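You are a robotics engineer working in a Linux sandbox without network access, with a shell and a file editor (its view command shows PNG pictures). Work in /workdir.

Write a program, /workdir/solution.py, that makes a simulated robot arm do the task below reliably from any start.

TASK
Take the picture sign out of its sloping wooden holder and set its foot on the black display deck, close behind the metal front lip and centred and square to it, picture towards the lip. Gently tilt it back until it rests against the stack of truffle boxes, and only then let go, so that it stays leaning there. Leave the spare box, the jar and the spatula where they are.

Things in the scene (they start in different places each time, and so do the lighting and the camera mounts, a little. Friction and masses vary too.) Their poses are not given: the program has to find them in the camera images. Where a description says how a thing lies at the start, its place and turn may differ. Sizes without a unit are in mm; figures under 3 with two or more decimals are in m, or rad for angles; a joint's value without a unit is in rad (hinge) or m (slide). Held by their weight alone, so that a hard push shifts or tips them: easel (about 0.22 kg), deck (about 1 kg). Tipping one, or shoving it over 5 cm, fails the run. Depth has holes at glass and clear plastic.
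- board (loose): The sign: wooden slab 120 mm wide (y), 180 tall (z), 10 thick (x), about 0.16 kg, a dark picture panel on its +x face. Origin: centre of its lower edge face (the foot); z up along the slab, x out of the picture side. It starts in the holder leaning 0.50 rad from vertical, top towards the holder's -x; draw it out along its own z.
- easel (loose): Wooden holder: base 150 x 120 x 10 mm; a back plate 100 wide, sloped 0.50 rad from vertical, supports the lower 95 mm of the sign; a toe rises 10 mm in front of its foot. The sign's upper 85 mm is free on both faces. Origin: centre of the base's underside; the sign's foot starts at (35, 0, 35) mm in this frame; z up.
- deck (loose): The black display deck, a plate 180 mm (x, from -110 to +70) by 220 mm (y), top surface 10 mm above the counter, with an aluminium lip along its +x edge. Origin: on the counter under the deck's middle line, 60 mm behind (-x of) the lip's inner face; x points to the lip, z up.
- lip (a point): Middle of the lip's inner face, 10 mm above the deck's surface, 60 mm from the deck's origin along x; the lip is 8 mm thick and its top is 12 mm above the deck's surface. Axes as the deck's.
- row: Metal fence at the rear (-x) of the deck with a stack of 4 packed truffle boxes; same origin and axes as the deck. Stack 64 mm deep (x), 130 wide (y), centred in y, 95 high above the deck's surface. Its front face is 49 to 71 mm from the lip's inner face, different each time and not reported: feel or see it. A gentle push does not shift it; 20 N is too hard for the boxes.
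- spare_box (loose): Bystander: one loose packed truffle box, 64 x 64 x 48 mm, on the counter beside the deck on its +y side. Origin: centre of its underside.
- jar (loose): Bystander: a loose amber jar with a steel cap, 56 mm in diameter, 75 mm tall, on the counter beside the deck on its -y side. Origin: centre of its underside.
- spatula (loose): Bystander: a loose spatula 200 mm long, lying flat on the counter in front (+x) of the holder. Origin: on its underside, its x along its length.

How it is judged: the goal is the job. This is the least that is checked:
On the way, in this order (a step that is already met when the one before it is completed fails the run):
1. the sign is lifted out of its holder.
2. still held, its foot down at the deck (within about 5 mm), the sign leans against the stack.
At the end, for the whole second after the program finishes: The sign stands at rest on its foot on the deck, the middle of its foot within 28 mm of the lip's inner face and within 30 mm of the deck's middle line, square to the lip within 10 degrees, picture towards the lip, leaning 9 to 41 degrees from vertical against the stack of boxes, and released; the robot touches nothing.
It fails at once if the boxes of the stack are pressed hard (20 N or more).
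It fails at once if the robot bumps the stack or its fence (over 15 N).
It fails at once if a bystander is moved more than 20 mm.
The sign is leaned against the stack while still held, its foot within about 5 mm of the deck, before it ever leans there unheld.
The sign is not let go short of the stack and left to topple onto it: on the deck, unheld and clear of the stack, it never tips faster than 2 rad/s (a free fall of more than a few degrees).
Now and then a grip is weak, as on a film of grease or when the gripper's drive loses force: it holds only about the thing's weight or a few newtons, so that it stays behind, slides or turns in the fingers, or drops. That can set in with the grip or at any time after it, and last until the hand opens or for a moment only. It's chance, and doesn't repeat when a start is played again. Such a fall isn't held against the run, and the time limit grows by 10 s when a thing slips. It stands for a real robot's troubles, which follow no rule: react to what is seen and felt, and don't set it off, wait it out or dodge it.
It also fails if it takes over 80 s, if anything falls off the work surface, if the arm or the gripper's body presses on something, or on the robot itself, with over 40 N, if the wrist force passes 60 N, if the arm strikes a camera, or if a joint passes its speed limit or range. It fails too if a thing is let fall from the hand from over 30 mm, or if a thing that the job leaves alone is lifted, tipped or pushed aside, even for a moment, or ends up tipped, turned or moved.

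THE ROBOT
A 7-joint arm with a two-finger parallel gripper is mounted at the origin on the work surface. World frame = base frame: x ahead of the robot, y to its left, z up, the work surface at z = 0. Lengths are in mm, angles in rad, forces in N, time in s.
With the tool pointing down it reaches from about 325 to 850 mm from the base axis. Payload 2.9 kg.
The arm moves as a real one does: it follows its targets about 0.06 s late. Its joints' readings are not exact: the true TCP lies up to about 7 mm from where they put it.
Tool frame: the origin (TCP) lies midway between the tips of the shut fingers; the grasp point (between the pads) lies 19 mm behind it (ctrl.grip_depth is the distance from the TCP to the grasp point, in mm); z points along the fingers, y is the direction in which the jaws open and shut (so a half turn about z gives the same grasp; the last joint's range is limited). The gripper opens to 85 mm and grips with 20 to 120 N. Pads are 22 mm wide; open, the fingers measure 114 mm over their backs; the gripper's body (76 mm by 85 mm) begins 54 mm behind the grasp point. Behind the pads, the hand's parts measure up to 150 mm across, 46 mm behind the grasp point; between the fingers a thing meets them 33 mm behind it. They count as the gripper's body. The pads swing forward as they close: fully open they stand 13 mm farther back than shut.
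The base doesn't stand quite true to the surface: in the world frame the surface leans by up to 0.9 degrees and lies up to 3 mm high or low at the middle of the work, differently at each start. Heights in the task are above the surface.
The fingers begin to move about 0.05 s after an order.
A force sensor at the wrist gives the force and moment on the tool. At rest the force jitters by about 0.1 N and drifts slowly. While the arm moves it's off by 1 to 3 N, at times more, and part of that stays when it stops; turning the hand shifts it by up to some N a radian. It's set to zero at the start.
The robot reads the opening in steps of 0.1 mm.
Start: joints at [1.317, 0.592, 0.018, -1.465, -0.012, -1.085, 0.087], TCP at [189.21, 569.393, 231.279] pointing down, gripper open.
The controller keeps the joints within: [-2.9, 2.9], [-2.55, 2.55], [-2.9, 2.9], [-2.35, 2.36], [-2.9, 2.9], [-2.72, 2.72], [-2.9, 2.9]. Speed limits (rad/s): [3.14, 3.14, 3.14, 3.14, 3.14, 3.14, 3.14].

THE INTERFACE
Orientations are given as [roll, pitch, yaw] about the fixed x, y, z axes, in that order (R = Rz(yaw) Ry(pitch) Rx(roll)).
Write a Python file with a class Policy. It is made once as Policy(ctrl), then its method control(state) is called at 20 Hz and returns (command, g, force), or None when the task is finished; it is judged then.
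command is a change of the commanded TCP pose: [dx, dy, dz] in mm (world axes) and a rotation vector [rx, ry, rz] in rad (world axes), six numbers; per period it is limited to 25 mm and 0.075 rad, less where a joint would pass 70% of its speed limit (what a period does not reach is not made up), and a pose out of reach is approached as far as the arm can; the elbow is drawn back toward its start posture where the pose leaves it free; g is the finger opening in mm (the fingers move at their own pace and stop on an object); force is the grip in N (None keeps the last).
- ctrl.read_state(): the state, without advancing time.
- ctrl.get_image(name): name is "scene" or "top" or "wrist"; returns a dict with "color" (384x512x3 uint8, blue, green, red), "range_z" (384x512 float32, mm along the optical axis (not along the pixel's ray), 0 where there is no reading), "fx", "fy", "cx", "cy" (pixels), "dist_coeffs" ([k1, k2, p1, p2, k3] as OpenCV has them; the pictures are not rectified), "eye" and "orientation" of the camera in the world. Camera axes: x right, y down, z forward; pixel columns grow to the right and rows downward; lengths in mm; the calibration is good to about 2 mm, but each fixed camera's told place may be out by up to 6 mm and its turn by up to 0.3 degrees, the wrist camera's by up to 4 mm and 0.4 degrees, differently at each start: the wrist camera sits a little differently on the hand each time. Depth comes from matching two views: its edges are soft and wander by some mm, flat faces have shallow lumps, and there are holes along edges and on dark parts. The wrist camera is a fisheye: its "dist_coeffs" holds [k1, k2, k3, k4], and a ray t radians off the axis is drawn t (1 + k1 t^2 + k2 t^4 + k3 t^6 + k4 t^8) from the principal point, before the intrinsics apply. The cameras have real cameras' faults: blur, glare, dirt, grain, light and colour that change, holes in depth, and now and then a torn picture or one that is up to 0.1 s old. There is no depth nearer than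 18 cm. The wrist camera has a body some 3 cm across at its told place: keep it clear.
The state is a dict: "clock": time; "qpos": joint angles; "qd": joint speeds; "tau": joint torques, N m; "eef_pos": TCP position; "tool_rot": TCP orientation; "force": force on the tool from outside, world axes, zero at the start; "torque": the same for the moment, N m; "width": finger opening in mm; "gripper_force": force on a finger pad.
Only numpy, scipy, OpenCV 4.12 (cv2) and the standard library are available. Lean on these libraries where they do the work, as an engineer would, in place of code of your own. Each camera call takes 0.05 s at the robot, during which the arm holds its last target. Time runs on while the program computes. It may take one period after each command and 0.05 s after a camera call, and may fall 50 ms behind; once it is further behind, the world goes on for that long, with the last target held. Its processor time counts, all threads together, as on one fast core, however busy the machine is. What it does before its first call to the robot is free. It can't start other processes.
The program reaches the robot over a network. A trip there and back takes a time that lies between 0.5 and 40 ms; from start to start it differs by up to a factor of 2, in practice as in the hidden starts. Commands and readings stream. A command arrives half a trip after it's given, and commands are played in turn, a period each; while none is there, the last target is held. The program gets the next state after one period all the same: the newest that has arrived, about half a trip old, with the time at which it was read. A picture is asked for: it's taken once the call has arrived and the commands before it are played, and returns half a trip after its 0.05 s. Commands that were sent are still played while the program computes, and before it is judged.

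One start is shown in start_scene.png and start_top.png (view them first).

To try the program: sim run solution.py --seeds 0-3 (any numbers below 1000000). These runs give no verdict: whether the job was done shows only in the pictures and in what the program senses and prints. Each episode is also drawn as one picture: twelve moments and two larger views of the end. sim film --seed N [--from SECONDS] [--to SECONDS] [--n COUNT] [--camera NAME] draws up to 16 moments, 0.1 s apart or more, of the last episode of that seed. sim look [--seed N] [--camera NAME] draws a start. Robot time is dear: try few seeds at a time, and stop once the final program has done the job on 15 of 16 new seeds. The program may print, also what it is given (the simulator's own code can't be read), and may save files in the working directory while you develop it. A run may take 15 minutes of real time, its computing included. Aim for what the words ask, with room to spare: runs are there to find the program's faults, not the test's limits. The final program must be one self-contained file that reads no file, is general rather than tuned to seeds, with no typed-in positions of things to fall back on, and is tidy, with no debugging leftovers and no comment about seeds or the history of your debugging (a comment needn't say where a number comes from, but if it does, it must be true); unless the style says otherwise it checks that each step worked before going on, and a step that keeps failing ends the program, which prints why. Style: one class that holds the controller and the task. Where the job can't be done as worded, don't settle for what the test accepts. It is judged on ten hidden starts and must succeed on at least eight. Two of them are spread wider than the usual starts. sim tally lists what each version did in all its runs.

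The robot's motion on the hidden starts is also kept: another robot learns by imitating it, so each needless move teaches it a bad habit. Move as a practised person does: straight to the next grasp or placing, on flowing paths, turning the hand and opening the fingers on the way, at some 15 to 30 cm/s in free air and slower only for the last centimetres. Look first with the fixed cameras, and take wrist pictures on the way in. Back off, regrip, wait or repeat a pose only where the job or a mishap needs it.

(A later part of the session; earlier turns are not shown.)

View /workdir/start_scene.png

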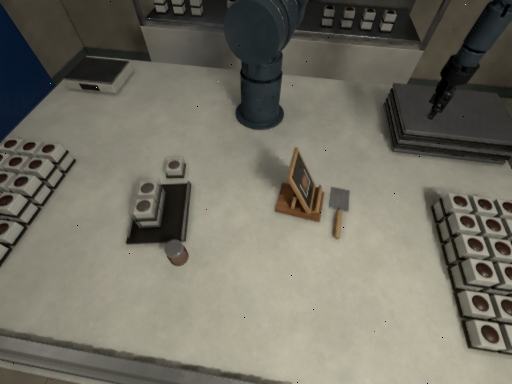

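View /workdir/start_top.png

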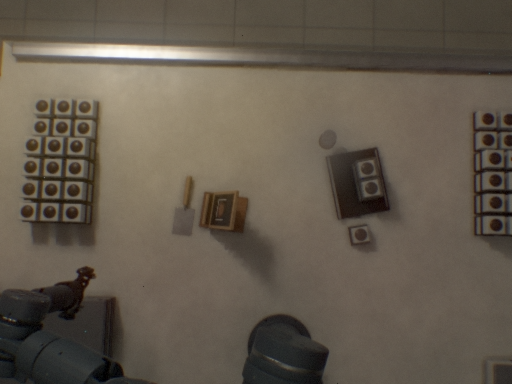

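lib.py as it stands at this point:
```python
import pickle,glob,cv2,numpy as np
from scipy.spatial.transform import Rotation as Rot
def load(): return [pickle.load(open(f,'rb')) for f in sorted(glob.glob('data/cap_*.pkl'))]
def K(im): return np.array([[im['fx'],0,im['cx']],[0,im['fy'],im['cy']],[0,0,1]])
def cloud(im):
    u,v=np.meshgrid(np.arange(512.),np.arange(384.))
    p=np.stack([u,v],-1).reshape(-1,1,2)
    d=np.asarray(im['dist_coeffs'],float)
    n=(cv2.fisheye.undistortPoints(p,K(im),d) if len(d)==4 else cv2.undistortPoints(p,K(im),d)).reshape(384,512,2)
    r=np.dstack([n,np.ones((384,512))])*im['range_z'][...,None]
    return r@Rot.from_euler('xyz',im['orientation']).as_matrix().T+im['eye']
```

```bash
cd /workdir; cat > solution.py <<'E'
"""Take the sign out of its holder and lean it against the stack on the display deck.

Lengths are in mm, angles in rad. A pose is [x, y, z, yaw, pitch, roll]; its axes are
those of the sign (x out of the picture, z up the slab). A hand pose is the TCP's place
together with the axes of a sign held squarely by its top edge.
"""
import itertools

import cv2
import numpy as np
from scipy.optimize import least_squares
from scipy.spatial.transform import Rotation

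DT = 0.05
TOOL_AXES = np.array([[0, -1, 0], [-1, 0, 0], [0, 0, -1.0]])  # in hand-pose axes

# The things, as opposite corners of boxes in their own frames.
SIGN = np.array([[-5, -60, 0], [5, 60, 180.0]])
PLATE = np.array([[-110, -110, 0], [70, 110, 10.0]])
LIP = np.array([[60, -110, 10], [68, 110, 22.0]])
STACK = np.array([[-64, -65, 10], [0, 65, 105.0]])  # with its front face at x = 0
STACK_PLAY = 11.0  # how far its front face may be from there
HAND = np.array([[-75, -22, 0], [75, 22, 140.0]])
HOLDER_LEAN = 0.50
HOLDER_FOOT_HEIGHT = 35.0

GRIP_HEIGHT = 140.0  # TCP above the sign's foot
GRIP_FORCE = 40.0
APPROACH_OPENING = 56.0
RELEASE_OPENING = 28.0
CARRY_HEIGHT = 165.0  # foot above the counter: clears the holder and the stack
FOOT_TO_LIP = 13.0
SET_DOWN_LEAN = 0.08
PIVOT_CLEARANCE = 0.9  # keeps the deck's friction out of the feel for the stack

SPEED = 290.0
ACCELERATION = 650.0
TURN_RADIUS = 270.0  # a turn of 1 rad is timed like a path of this length
ATTEMPTS = 4


class Policy:
    def __init__(self, ctrl):
        cv2.setNumThreads(1)
        self.ctrl = ctrl
        self.state = None
        self.target = None  # the commanded hand pose
        self.speed = 0.0
        self.opening = APPROACH_OPENING
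        self.grip_force = GRIP_FORCE
        self.rays = {}
        self.mount_shift = np.zeros(3)  # wrist camera: true less told place, camera axes
        self.script = self.task()

    def control(self, state):
        self.state = state
        try:
            return next(self.script, None)
        except RuntimeError as failure:
            print(f"Stopped: {failure}")
            return None

    # ------------------------------------------------------------------ geometry

    @staticmethod
    def axes(pose):
        return Rotation.from_euler("ZYX", pose[..., 3:6]).as_matrix()

    @staticmethod
    def pose(place, axes):
        angles = Rotation.from_matrix(axes).as_euler("ZYX")
        angles[0] = (angles[0] + np.pi / 2) % (2 * np.pi) - np.pi / 2  # no wrap near the work
        return np.r_[place, angles]

    def shifted(self, pose, offset):
        """The pose moved by an offset in its own axes."""
        return np.r_[pose[:3] + self.axes(pose) @ offset, pose[3:]]

    def compose(self, pose, local):
        return self.pose(self.shifted(pose, local[:3])[:3], self.axes(pose) @ self.axes(local))

    def inverse(self, pose):
        return self.pose(-pose[:3] @ self.axes(pose), self.axes(pose).T)

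    def on_counter(self, plane, x, y, height, yaw, lean=0.0):
        """Pose of a thing at a height above the counter, z = plane . (x, y, 1)."""
        slope = Rotation.from_rotvec([plane[1], -plane[0], 0])
        axes = (slope * Rotation.from_euler("ZY", [yaw, -lean])).as_matrix()
        return self.pose([x, y, plane @ [x, y, 1] + height], axes)

    def hand(self):
        """The measured hand pose."""
        tool = Rotation.from_euler("xyz", self.state["tool_rot"]).as_matrix()
        return self.pose(self.state["eef_pos"], tool @ TOOL_AXES.T)

    # ------------------------------------------------------------------ cameras

    def look(self, name):
        """A picture, with its camera model, its points and the counter's plane."""
        view = dict(self.ctrl.get_image(name))
        view["axes"] = Rotation.from_euler("xyz", view["orientation"]).as_matrix()
        stride = 1
        if name == "wrist":
            view["eye"] = view["eye"] + view["axes"] @ self.mount_shift
            stride = 4
        depth = view["range_z"][::stride, ::stride]
        if name not in self.rays:
            self.rays[name] = self.pixel_rays(view, stride)
        valid = (depth > 0) & np.isfinite(self.rays[name][..., 0])
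        view["points"] = (self.rays[name][valid] * depth[valid, None]) @ view["axes"].T + view["eye"]
        view["plane"] = self.counter_plane(view["points"])
        # Brightness and warmth of colour, as logarithms, so that exposure drops out.
        blue, green, red = cv2.split(cv2.GaussianBlur(view["color"], (3, 3), 0).astype("f4") + 14)
        view["tones"] = cv2.merge([np.log(blue + green + red), 1.5 * np.log(red / blue)])
        return view

    @staticmethod
    def distort(view, angle):
        """Distance from the principal point, in focal lengths, of a ray at an angle."""
        k = [float(c) for c in view["dist_coeffs"]]
        r, k = (angle, k) if len(k) == 4 else (np.tan(np.minimum(angle, 1.3)), [k[0], k[1], k[4], 0])
        s = r * r
        return r * (1 + s * (k[0] + s * (k[1] + s * (k[2] + s * k[3]))))

    def pixel_rays(self, view, stride):
        v, u = np.indices(view["range_z"].shape)[:, ::stride, ::stride]
        x, y = (u - view["cx"]) / view["fx"], (v - view["cy"]) / view["fy"]
        radius, angles = np.hypot(x, y), np.linspace(0, 1.15, 400)
        scale = np.interp(radius, self.distort(view, angles), np.tan(angles), right=np.nan)
        scale /= radius + 1e-9
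        return np.dstack([x * scale, y * scale, np.ones_like(x)])

    def project(self, view, points):
        x, y, z = np.moveaxis(((points - view["eye"]) @ view["axes"]).astype("f4"), -1, 0)
        radius = np.hypot(x, y) + 1e-6
        scale = self.distort(view, np.arctan2(radius, z)) / radius
        pixels = [view["fx"] * x * scale + view["cx"], view["fy"] * y * scale + view["cy"]]
        return np.stack(pixels, -1).astype("f4")

    @staticmethod
    def counter_plane(points):
        p = points[:: max(1, len(points) // 12000)]
        p = p[(abs(p[:, 2]) < 30) & (p[:, 0] > 150) & (np.hypot(p[:, 0], p[:, 1]) < 900)]
        if len(p) < 200:
            raise RuntimeError("the counter can't be seen")
        terms = np.c_[p[:, :2], np.ones(len(p))]
        near = abs(p[:, 2] - np.median(p[:, 2])) < 8
        for _ in range(6):
            plane = np.linalg.lstsq(terms[near], p[near, 2], rcond=None)[0]
            error = abs(p[:, 2] - terms @ plane)
            near = error < 3.5 * np.median(error[near])
        return plane

    @staticmethod
    def levelled(view):
        """A view's points, with z as height above the counter."""
        p, plane = view["points"], view["plane"]
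        return np.c_[p[:, :2], p[:, 2] - p[:, :2] @ plane[:2] - plane[2]]

    # ------------------------------------------------------------------ edge fitting

    def box_edges(self, view, pose, box, outline=False):
        """A box's edges that face the camera, as (start, end, direction out of the box)."""
        eye = (view["eye"] - pose[:3]) @ self.axes(pose)
        edges = []
        for (a, b), i, j in itertools.product([(0, 1), (0, 2), (1, 2)], (0, 1), (0, 1)):
            facing = sum((eye[k] - box[side, k]) * (2 * side - 1) > 0 for k, side in ((a, i), (b, j)))
            if facing == 1 or (facing == 2 and not outline):
                ends, out = box.copy(), np.zeros(3)
                ends[:, a], ends[:, b], out[a], out[b] = box[i, a], box[j, b], 2 * i - 1, 2 * j - 1
                edges.append((ends[0], ends[1], out))
        return edges

    def hidden(self, view, points, pose, box):
        """Which points lie behind a box, as the camera sees them."""
        axes = self.axes(pose)
        eye = (view["eye"] - pose[:3]) @ axes
        crossings = (box[:, None] - eye) / ((points - view["eye"]) @ axes + 1e-9)
        enter, leave = crossings.min(0).max(1), crossings.max(0).min(1)
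        return (enter < leave) & (enter < 1) & (leave > 0)

    def align(self, view, pose, edges, ranges, dark=False, screens=(), pivot=(0, 0, 0)):
        """Shift a pose until the model's edges lie on the picture's; coarse to fine.

        ranges maps a coordinate of the shift (own axes, turning about the pivot) to the
        values to try first. dark: the thing is darker than what lies outside its edges.
        screens are (pose, box) pairs that may hide edges. Returns the pose and the share
        of the edges' length that was found.
        """
        samples = []
        for start, end, out in edges:
            ends = self.project(view, np.array([start, end]) @ self.axes(pose).T + pose[:3])
            count = int(np.clip(np.linalg.norm(ends[1] - ends[0]) / 4, 1, 25) + 1)
            along = (end - start) / np.linalg.norm(end - start)
            for share in (np.arange(count) + 0.5) / count:
                point = start + share * (end - start)
                samples.append([point, point + along, point + out])
        samples = np.array(samples)
        for screen in screens:
            samples = samples[~self.hidden(view, samples[:, 0] @ self.axes(pose).T + pose[:3], *screen)]
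        if len(samples) < 6:
            return pose, 0.0
        samples, pose = samples - pivot, self.shifted(pose, pivot)
        steps = {k: values[1] - values[0] for k, values in ranges.items()}
        for reach in (2.2, 1.5, 1.0, 1.0):
            axes = self.axes(pose)
            at, ahead, outside = np.moveaxis(self.project(view, samples @ axes.T + pose[:3]), 1, 0)
            normal = (ahead - at)[:, ::-1] * np.float32([1, -1])
            normal *= np.sign(np.sum(normal * (outside - at), 1, keepdims=True) + 1e-9)
            normal *= reach / (np.linalg.norm(normal, axis=1, keepdims=True) + 1e-9)
            shifts = np.stack(np.meshgrid(*[ranges.get(k, [0.0]) for k in range(6)]), -1).reshape(-1, 6)
            local = samples[:, 0] @ self.axes(shifts).transpose(0, 2, 1) + shifts[:, None, :3]
            pixels = self.project(view, local @ axes.T + pose[:3])
            outer, inner = (cv2.remap(view["tones"], pixels + side, None, cv2.INTER_LINEAR,
                                      borderMode=cv2.BORDER_REPLICATE) for side in (normal, -normal))
            step = outer - inner
            contrast = np.maximum(step[..., 0], 0) if dark else np.hypot(step[..., 0], step[..., 1])
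            best = np.argmax(np.mean(contrast / (contrast + 0.35), 1))
            pose = self.compose(pose, shifts[best])
            steps = {k: s / 2 for k, s in steps.items()}
            ranges = {k: s * np.arange(-2, 3) for k, s in steps.items()}
        return self.shifted(pose, -np.asarray(pivot)), float(np.mean(contrast[best] > 0.07))

    # ------------------------------------------------------------------ finding things

    def find_sign(self, views, plane):
        """The sign in its holder, from depth: a slab of its width, height and slope."""
        p = np.vstack([q[(q[:, 2] > 120) & (q[:, 2] < 215)] for q in map(self.levelled, views)])
        p = p[(p[:, 0] > 150) & (abs(np.hypot(p[:, 0], p[:, 1]) - 600) < 350)]
        row, column = ((p[:, :2] + [0, 1000]) / 10).astype(int).T
        grid = np.zeros((100, 200), "u1")
        grid[row, column] = 1
        count, labels = cv2.connectedComponents(cv2.dilate(grid, np.ones((2, 2), "u1")))
        best, best_support = None, 0
        for label in range(1, count):
            q = p[labels[row, column] == label]
            if len(q) < 60 or not 172 < np.percentile(q[:, 2], 98) < 207:
                continue
            middle = q.mean(0)
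            q = q - middle
            drift = q[:, 2] @ q[:, :2] / (q[:, 2] @ q[:, 2])
            front = np.linalg.eigh(np.cov((q[:, :2] - np.outer(q[:, 2], drift)).T))[1][:, 0]
            front *= -np.sign(front @ drift)

            def slab_axes(yaw):
                return Rotation.from_euler("ZY", [yaw, -HOLDER_LEAN]).as_matrix()

            fit = least_squares(lambda x: q @ slab_axes(x[0])[:, 0] - x[1],
                                [np.arctan2(front[1], front[0]), 0], loss="cauchy", f_scale=3)
            axes, on_face = slab_axes(fit.x[0]), abs(fit.fun) < 8
            if on_face.mean() < 0.65 or on_face.sum() < best_support:
                continue
            sides = np.percentile(q[on_face] @ axes[:, 1], [2, 98])
            if abs(np.ptp(sides) - 113) < 25:
                centre = middle + axes @ [fit.x[1] - SIGN[1, 0], sides.mean(), 0]
                foot = centre - axes[:, 2] * (centre[2] - HOLDER_FOOT_HEIGHT) / axes[2, 2]
                best, best_support = self.on_counter(plane, *foot, fit.x[0], HOLDER_LEAN), on_face.sum()
        return best

    def find_deck(self, views, plane, sign):
        """The deck: a dark rectangle in the pictures mapped onto the counter."""
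        cell = 5.0
        x, y = np.meshgrid(np.arange(120, 1000, cell), np.arange(-700, 700, cell), indexing="ij")
        darkness = 0
        for view in views:
            z = np.dstack([x, y, np.ones_like(x)]) @ view["plane"] + PLATE[1, 2]
            grey = cv2.GaussianBlur(cv2.cvtColor(view["color"], cv2.COLOR_BGR2GRAY), (3, 3), 0)
            grey = cv2.remap(grey, self.project(view, np.dstack([x, y, z])), None,
                             cv2.INTER_LINEAR, borderMode=cv2.BORDER_REPLICATE)
            counter = cv2.morphologyEx(cv2.medianBlur(grey, 5), cv2.MORPH_CLOSE, np.ones((55, 55), "u1"))
            darkness = darkness + np.clip(1 - grey / (counter + 1.0), 0, 0.6).astype("f4")
        u, v = np.mgrid[-33:34, -33:34] * cell
        x, y = x[33:-33, 33:-33], y[33:-33, 33:-33]
        free = (np.hypot(x - sign[0], y - sign[1]) > 130) & (abs(np.hypot(x, y) - 590) < 280)
        matches = []
        for yaw in sign[3] + np.radians(np.arange(-90, 90, 6)):
            a, b = abs(u * np.cos(yaw) + v * np.sin(yaw)), abs(v * np.cos(yaw) - u * np.sin(yaw))
            beyond = np.maximum(a - 90, b - 110)
            rim, around = (beyond < -5) & ((a > 55) | (b > 75)), abs(beyond - 15) < 10
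            pattern = (rim / rim.sum() - around / around.sum()).astype("f4")
            score = cv2.matchTemplate(darkness, pattern, cv2.TM_CCORR) * free
            i = score.argmax()
            matches.append((score.flat[i], x.flat[i], y.flat[i], yaw))
        score, x, y, yaw = max(matches)
        if score < 0.3:
            return None
        # The jar's cap marks the deck's -y side.
        p = np.vstack([q[abs(q[:, 2] - 75) < 12] for q in map(self.levelled, views)])
        p = p[np.hypot(*(p[:, :2] - sign[:2]).T) > 120] - [x, y, 0]
        along, across, _ = Rotation.from_euler("z", -yaw).apply(p.reshape(-1, 3)).T
        beside = across[(abs(along) < 130) & (abs(abs(across) - 165) < 55)]
        if np.sum(beside > 0) > 3 * np.sum(beside < 0) + 40:
            yaw += np.pi
        return self.shifted(self.on_counter(plane, x, y, 0, yaw), [-PLATE[:, 0].mean(), 0, 0])

    def calibrate_wrist(self, view):
        """Find the wrist camera's true place on the hand from the open pads' outlines."""
        hand, half = self.hand(), self.state["width"] / 2
        edges = []
        for side in (-1, 1):
            pad = np.sort([[side * half, -11, 13], [side * (half + 7), 11, 48]], 0)
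            edges += [edge for edge in self.box_edges(view, hand, pad, outline=True)
                      if edge[2][0] * side <= 0 and edge[2][2] <= 0]
        tries = np.arange(-5, 5.1, 1.0)
        seen, found = self.align(view, hand, edges, {0: tries, 1: tries}, dark=True)
        if found > 0.5:
            self.mount_shift = (hand[:3] - seen[:3]) @ view["axes"]

    def fit_sign(self, view, sign, ranges):
        """Refine the sign's pose in a wrist picture taken from above its top edge."""
        return self.align(view, sign, self.box_edges(view, sign, SIGN), ranges,
                          screens=[(self.hand_in(view), HAND)], pivot=(0, 0, GRIP_HEIGHT + 20))

    def hand_in(self, view):
        """The hand pose at the moment of a wrist picture."""
        return self.compose(self.pose(view["eye"] - view["axes"] @ self.mount_shift, view["axes"]),
                            self.hand_from_camera)

    def fit_deck(self, view, deck, sign):
        """Refine the deck's pose in a wrist picture, past the held sign."""
        deck = self.on_counter(view["plane"], *deck[:2], 0, deck[3])
        margin = np.array([[-1], [1]])
        screens = [(sign, SIGN + 5 * margin), (self.hand_in(view), HAND),
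                   (deck, STACK + margin * [STACK_PLAY, 6, 0])]
        edges = self.box_edges(view, deck, PLATE, outline=True)
        edges += [(a, b, -out) for a, b, out in self.box_edges(view, deck, LIP, outline=True)
                  if out[0] < 0 and not out[1]]
        tries = np.arange(-21, 22, 3.5)
        return self.align(view, deck, edges, {0: tries, 1: tries, 3: np.arange(-4, 5) * 0.03},
                          dark=True, screens=screens)

    def fit_stack(self, view, deck):
        """The x of the stack's front face on the deck, or None if it isn't seen."""
        edges = [(a, b, -out) for a, b, out in self.box_edges(view, deck, STACK, outline=True)
                 if out[0] > 0 and not out[1]]
        stack, found = self.align(view, deck, edges, {0: np.arange(-15, 16, 1.5)}, dark=True,
                                  screens=[(self.hand_in(view), HAND)])
        return (stack - deck)[:3] @ self.axes(deck)[:, 0] if found > 0.6 else None

    def task(self):
        yield
E
cat > off.py <<'E'
from lib import *
import solution as S,time
np.set_printoptions(precision=3,suppress=True,linewidth=200)
class C:
    def get_image(s,n): return s.im
def mk(): 
    c=C();return S.Policy(c)
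def look(p,n,im): p.ctrl.im=im; return p.look(n)
def draw(p,v,items,crop=(10,290,130,410),k=2):
    c=(255*(v['color']/255.)**.7).astype('u1')[crop[0]:crop[1],crop[2]:crop[3]]; c=cv2.resize(c,None,fx=k,fy=k,interpolation=cv2.INTER_CUBIC)
    for pose,box,col in items:
        for a,b,o in p.box_edges(v,pose,box):
            uv=(p.project(v,np.linspace(a,b,25)@p.axes(pose).T+pose[:3])-[crop[2],crop[0]]+.5)*k-.5
            for u in uv.round().astype(int):
                if 0<=u[0]<c.shape[1] and 0<=u[1]<c.shape[0]: c[u[1],u[0]]=col
    return c
def sheet(out,n,f='pics/d.png'):
    out=out+[out[0]*0]*(-len(out)%n); cv2.imwrite(f,np.vstack([np.hstack(out[i:i+n]) for i in range(0,len(out),n)]))
def start(p,ims,st):
    p.state=st;t=time.process_time()
    vs=[look(p,n,ims[n]) for n in('scene','top')]; pl=(vs[0]['plane']+vs[1]['plane'])/2
    sg=p.find_sign(vs,pl); dk=p.find_deck(vs,pl,sg)
    w=look(p,'wrist',ims['wrist']); p.hand_from_camera=p.compose(p.inverse(p.pose(w['eye'],w['axes'])),p.hand()); p.calibrate_wrist(w)
    print(sg,dk,p.mount_shift,round(time.process_time()-t,3)); return sg,dk
if __name__=='__main__':
  D=load(); out=[]
  for d in D:
    p=mk();start(p,d,d['state']); w=look(p,'wrist',d['wrist']);h=42.7
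    out.append(draw(p,w,[(p.hand(),np.sort([[s*h,-11,13],[s*(h+7),11,48]],0),(0,255,0)) for s in(-1,1)],(200,300,110,340),4))
  sheet(out,2,'pics/d2.png'); out=[]
  log,pics,info=pickle.load(open(sorted(glob.glob('data/ex_*.pkl'))[2],'rb'))
  p=mk();sg,dk=start(p,D[0],D[0]['state'])
  for tag,n,im,st,q in pics:
    if n!='wrist':continue
    t=time.process_time();v=look(p,n,im);t1=time.process_time()
    if tag in('app0.84','pre','open'):
        s0=p.on_counter(v['plane'],*sg[:2],35,sg[3],.5)
        s,f=p.fit_sign(v,s0,{0:np.arange(-14,15,2.),1:np.arange(-15,16,3.),3:np.arange(-3,4)*.035}); print(tag,s,f,t1-t,time.process_time()-t1)
        out.append(draw(p,v,[(s,S.SIGN,(0,255,0))]))
    elif tag[:3] in('shu','out','car','abo','dow','lea'):
        h=p.hand_in(v)
        s,f=p.fit_sign(v,p.shifted(h,[0,0,-140]),{1:np.arange(-8,9,4.),2:np.arange(-32,13,4.),5:np.arange(-10,11)*.03}); print(tag,p.compose(p.inverse(h),s),f,time.process_time()-t1)
        it=[(s,S.SIGN,(0,255,0))]
        if tag[:3] in('car','abo','dow'):
            t1=time.process_time();d,f=p.fit_deck(v,dk,s);g=p.fit_stack(v,d);print('     deck',d,f,g,time.process_time()-t1)
            it+=[(d,S.PLATE,(0,0,255)),(d,S.LIP,(0,255,255)),(p.shifted(d,[g or 0,0,0]),S.STACK,(255,255,0))]
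        out.append(draw(p,v,it))
  sheet(out,3)
E
OMP_NUM_THREADS=1 python3 off.py
```

View /workdir/pics/d.png

View /workdir/pics/d2.png

```text
[563.938 247.042  35.644   1.388  -0.501   0.016] [ 545.331 -155.553   -0.375    1.806   -0.006    0.012] [ 3.501 -1.914 -0.575] 0.104
[700.703 -30.669  42.992   1.664  -0.512   0.002] [593.347 298.174  12.065   1.14   -0.009   0.007] [-0.499 -1.676 -0.504] 0.088
[ 562.591 -117.838   33.346    1.178   -0.514    0.001] [487.651 198.476   2.254   1.178  -0.014   0.001] [ 0.001 -2.035 -0.612] 0.081
[485.3   291.013  33.577   1.273  -0.506  -0.015] [ 534.663 -265.003   -1.697    1.588   -0.002   -0.014] [ 0.75  -0.239 -0.072] 0.077
[533.631 374.037  38.999   1.171  -0.51    0.008] [ 478.782 -250.362   -3.466    1.381   -0.012    0.004] [-0.501  3.232  0.972] 0.079
[525.577 -86.001  38.331   1.406  -0.499   0.012] [483.276 264.73    3.88    1.406   0.001   0.01 ] [-0.375 -0.24  -0.072] 0.07
[567.256 -87.858  39.675   1.268  -0.494   0.012] [535.96  224.091   4.291   1.268   0.006   0.01 ] [0.374 1.556 0.468] 0.084
[547.023 389.816  44.958   1.713  -0.511  -0.01 ] [ 515.465 -185.763    2.468    1.294   -0.014   -0.004] [ 2.    -0.239 -0.071] 0.077
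[563.938 247.042  35.644   1.388  -0.501   0.016] [ 545.331 -155.553   -0.375    1.806   -0.006    0.012] [ 3.501 -1.914 -0.575] 0.059
app0.84 [561.154 240.369  31.693   1.409  -0.496  -0.006] 0.9838709677419355 0.003011850999999899 0.01222375500000017
pre [561.202 238.933  30.887   1.474  -0.496  -0.036] 0.9272727272727272 0.0037596820000000974 0.012656793999999971
open [564.633 248.703  36.458   1.395  -0.498   0.001] 0.8032786885245902 0.0027606810000000426 0.011868634999999905
shut [  -0.       5.989 -140.891   -0.       0.       0.034] 0.95 0.013737504999999928
out [  -0.       5.344 -141.412   -0.       0.       0.03 ] 0.8833333333333333 0.01301635499999998
carry0.40 [  -0.       4.759 -141.929    0.       0.       0.026] 0.9166666666666666 0.013733074999999983
     deck [ 550.434 -160.616    2.348    1.829    0.003    0.007] 0.7976190476190477 -10.499999999999988 0.02038008800000002
carry0.60 [  -0.       5.344 -141.412    0.       0.       0.03 ] 0.95 0.01396891499999997
     deck [ 549.502 -160.413    2.337    1.833    0.003    0.009] 0.851063829787234 -9.937499999999984 0.021418798000000017
carry0.74 [   0.       5.988 -141.877   -0.       0.       0.034] 1.0 0.013625994999999946
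     deck [ 547.991 -159.469    2.12     1.825    0.003    0.009] 0.9833333333333333 -10.875000000000016 0.01515266599999987
carry0.87 [  -0.       5.944 -141.393    0.       0.       0.034] 1.0 0.01217846499999986
     deck [ 549.138 -158.7      1.754    1.833    0.002    0.008] 0.95 -10.874999999999982 0.015180136000000122
above [  -0.       5.973 -141.377    0.       0.       0.034] 1.0 0.012574394000000044
     deck [ 548.602 -158.382    1.537    1.829    0.001    0.008] 0.9661016949152542 -11.062500000000016 0.015901036000000035
down [  -0.       4.748 -141.425    0.       0.       0.026] 0.9666666666666667 0.012050663999999989
     deck [ 548.294 -158.93     1.356    1.836    0.001    0.008] 0.9322033898305084 -10.687499999999988 0.01546378599999998
lean [  -0.     -47.245 -149.049   -0.       0.      -0.251] 0.6666666666666666 0.01310236499999995
```

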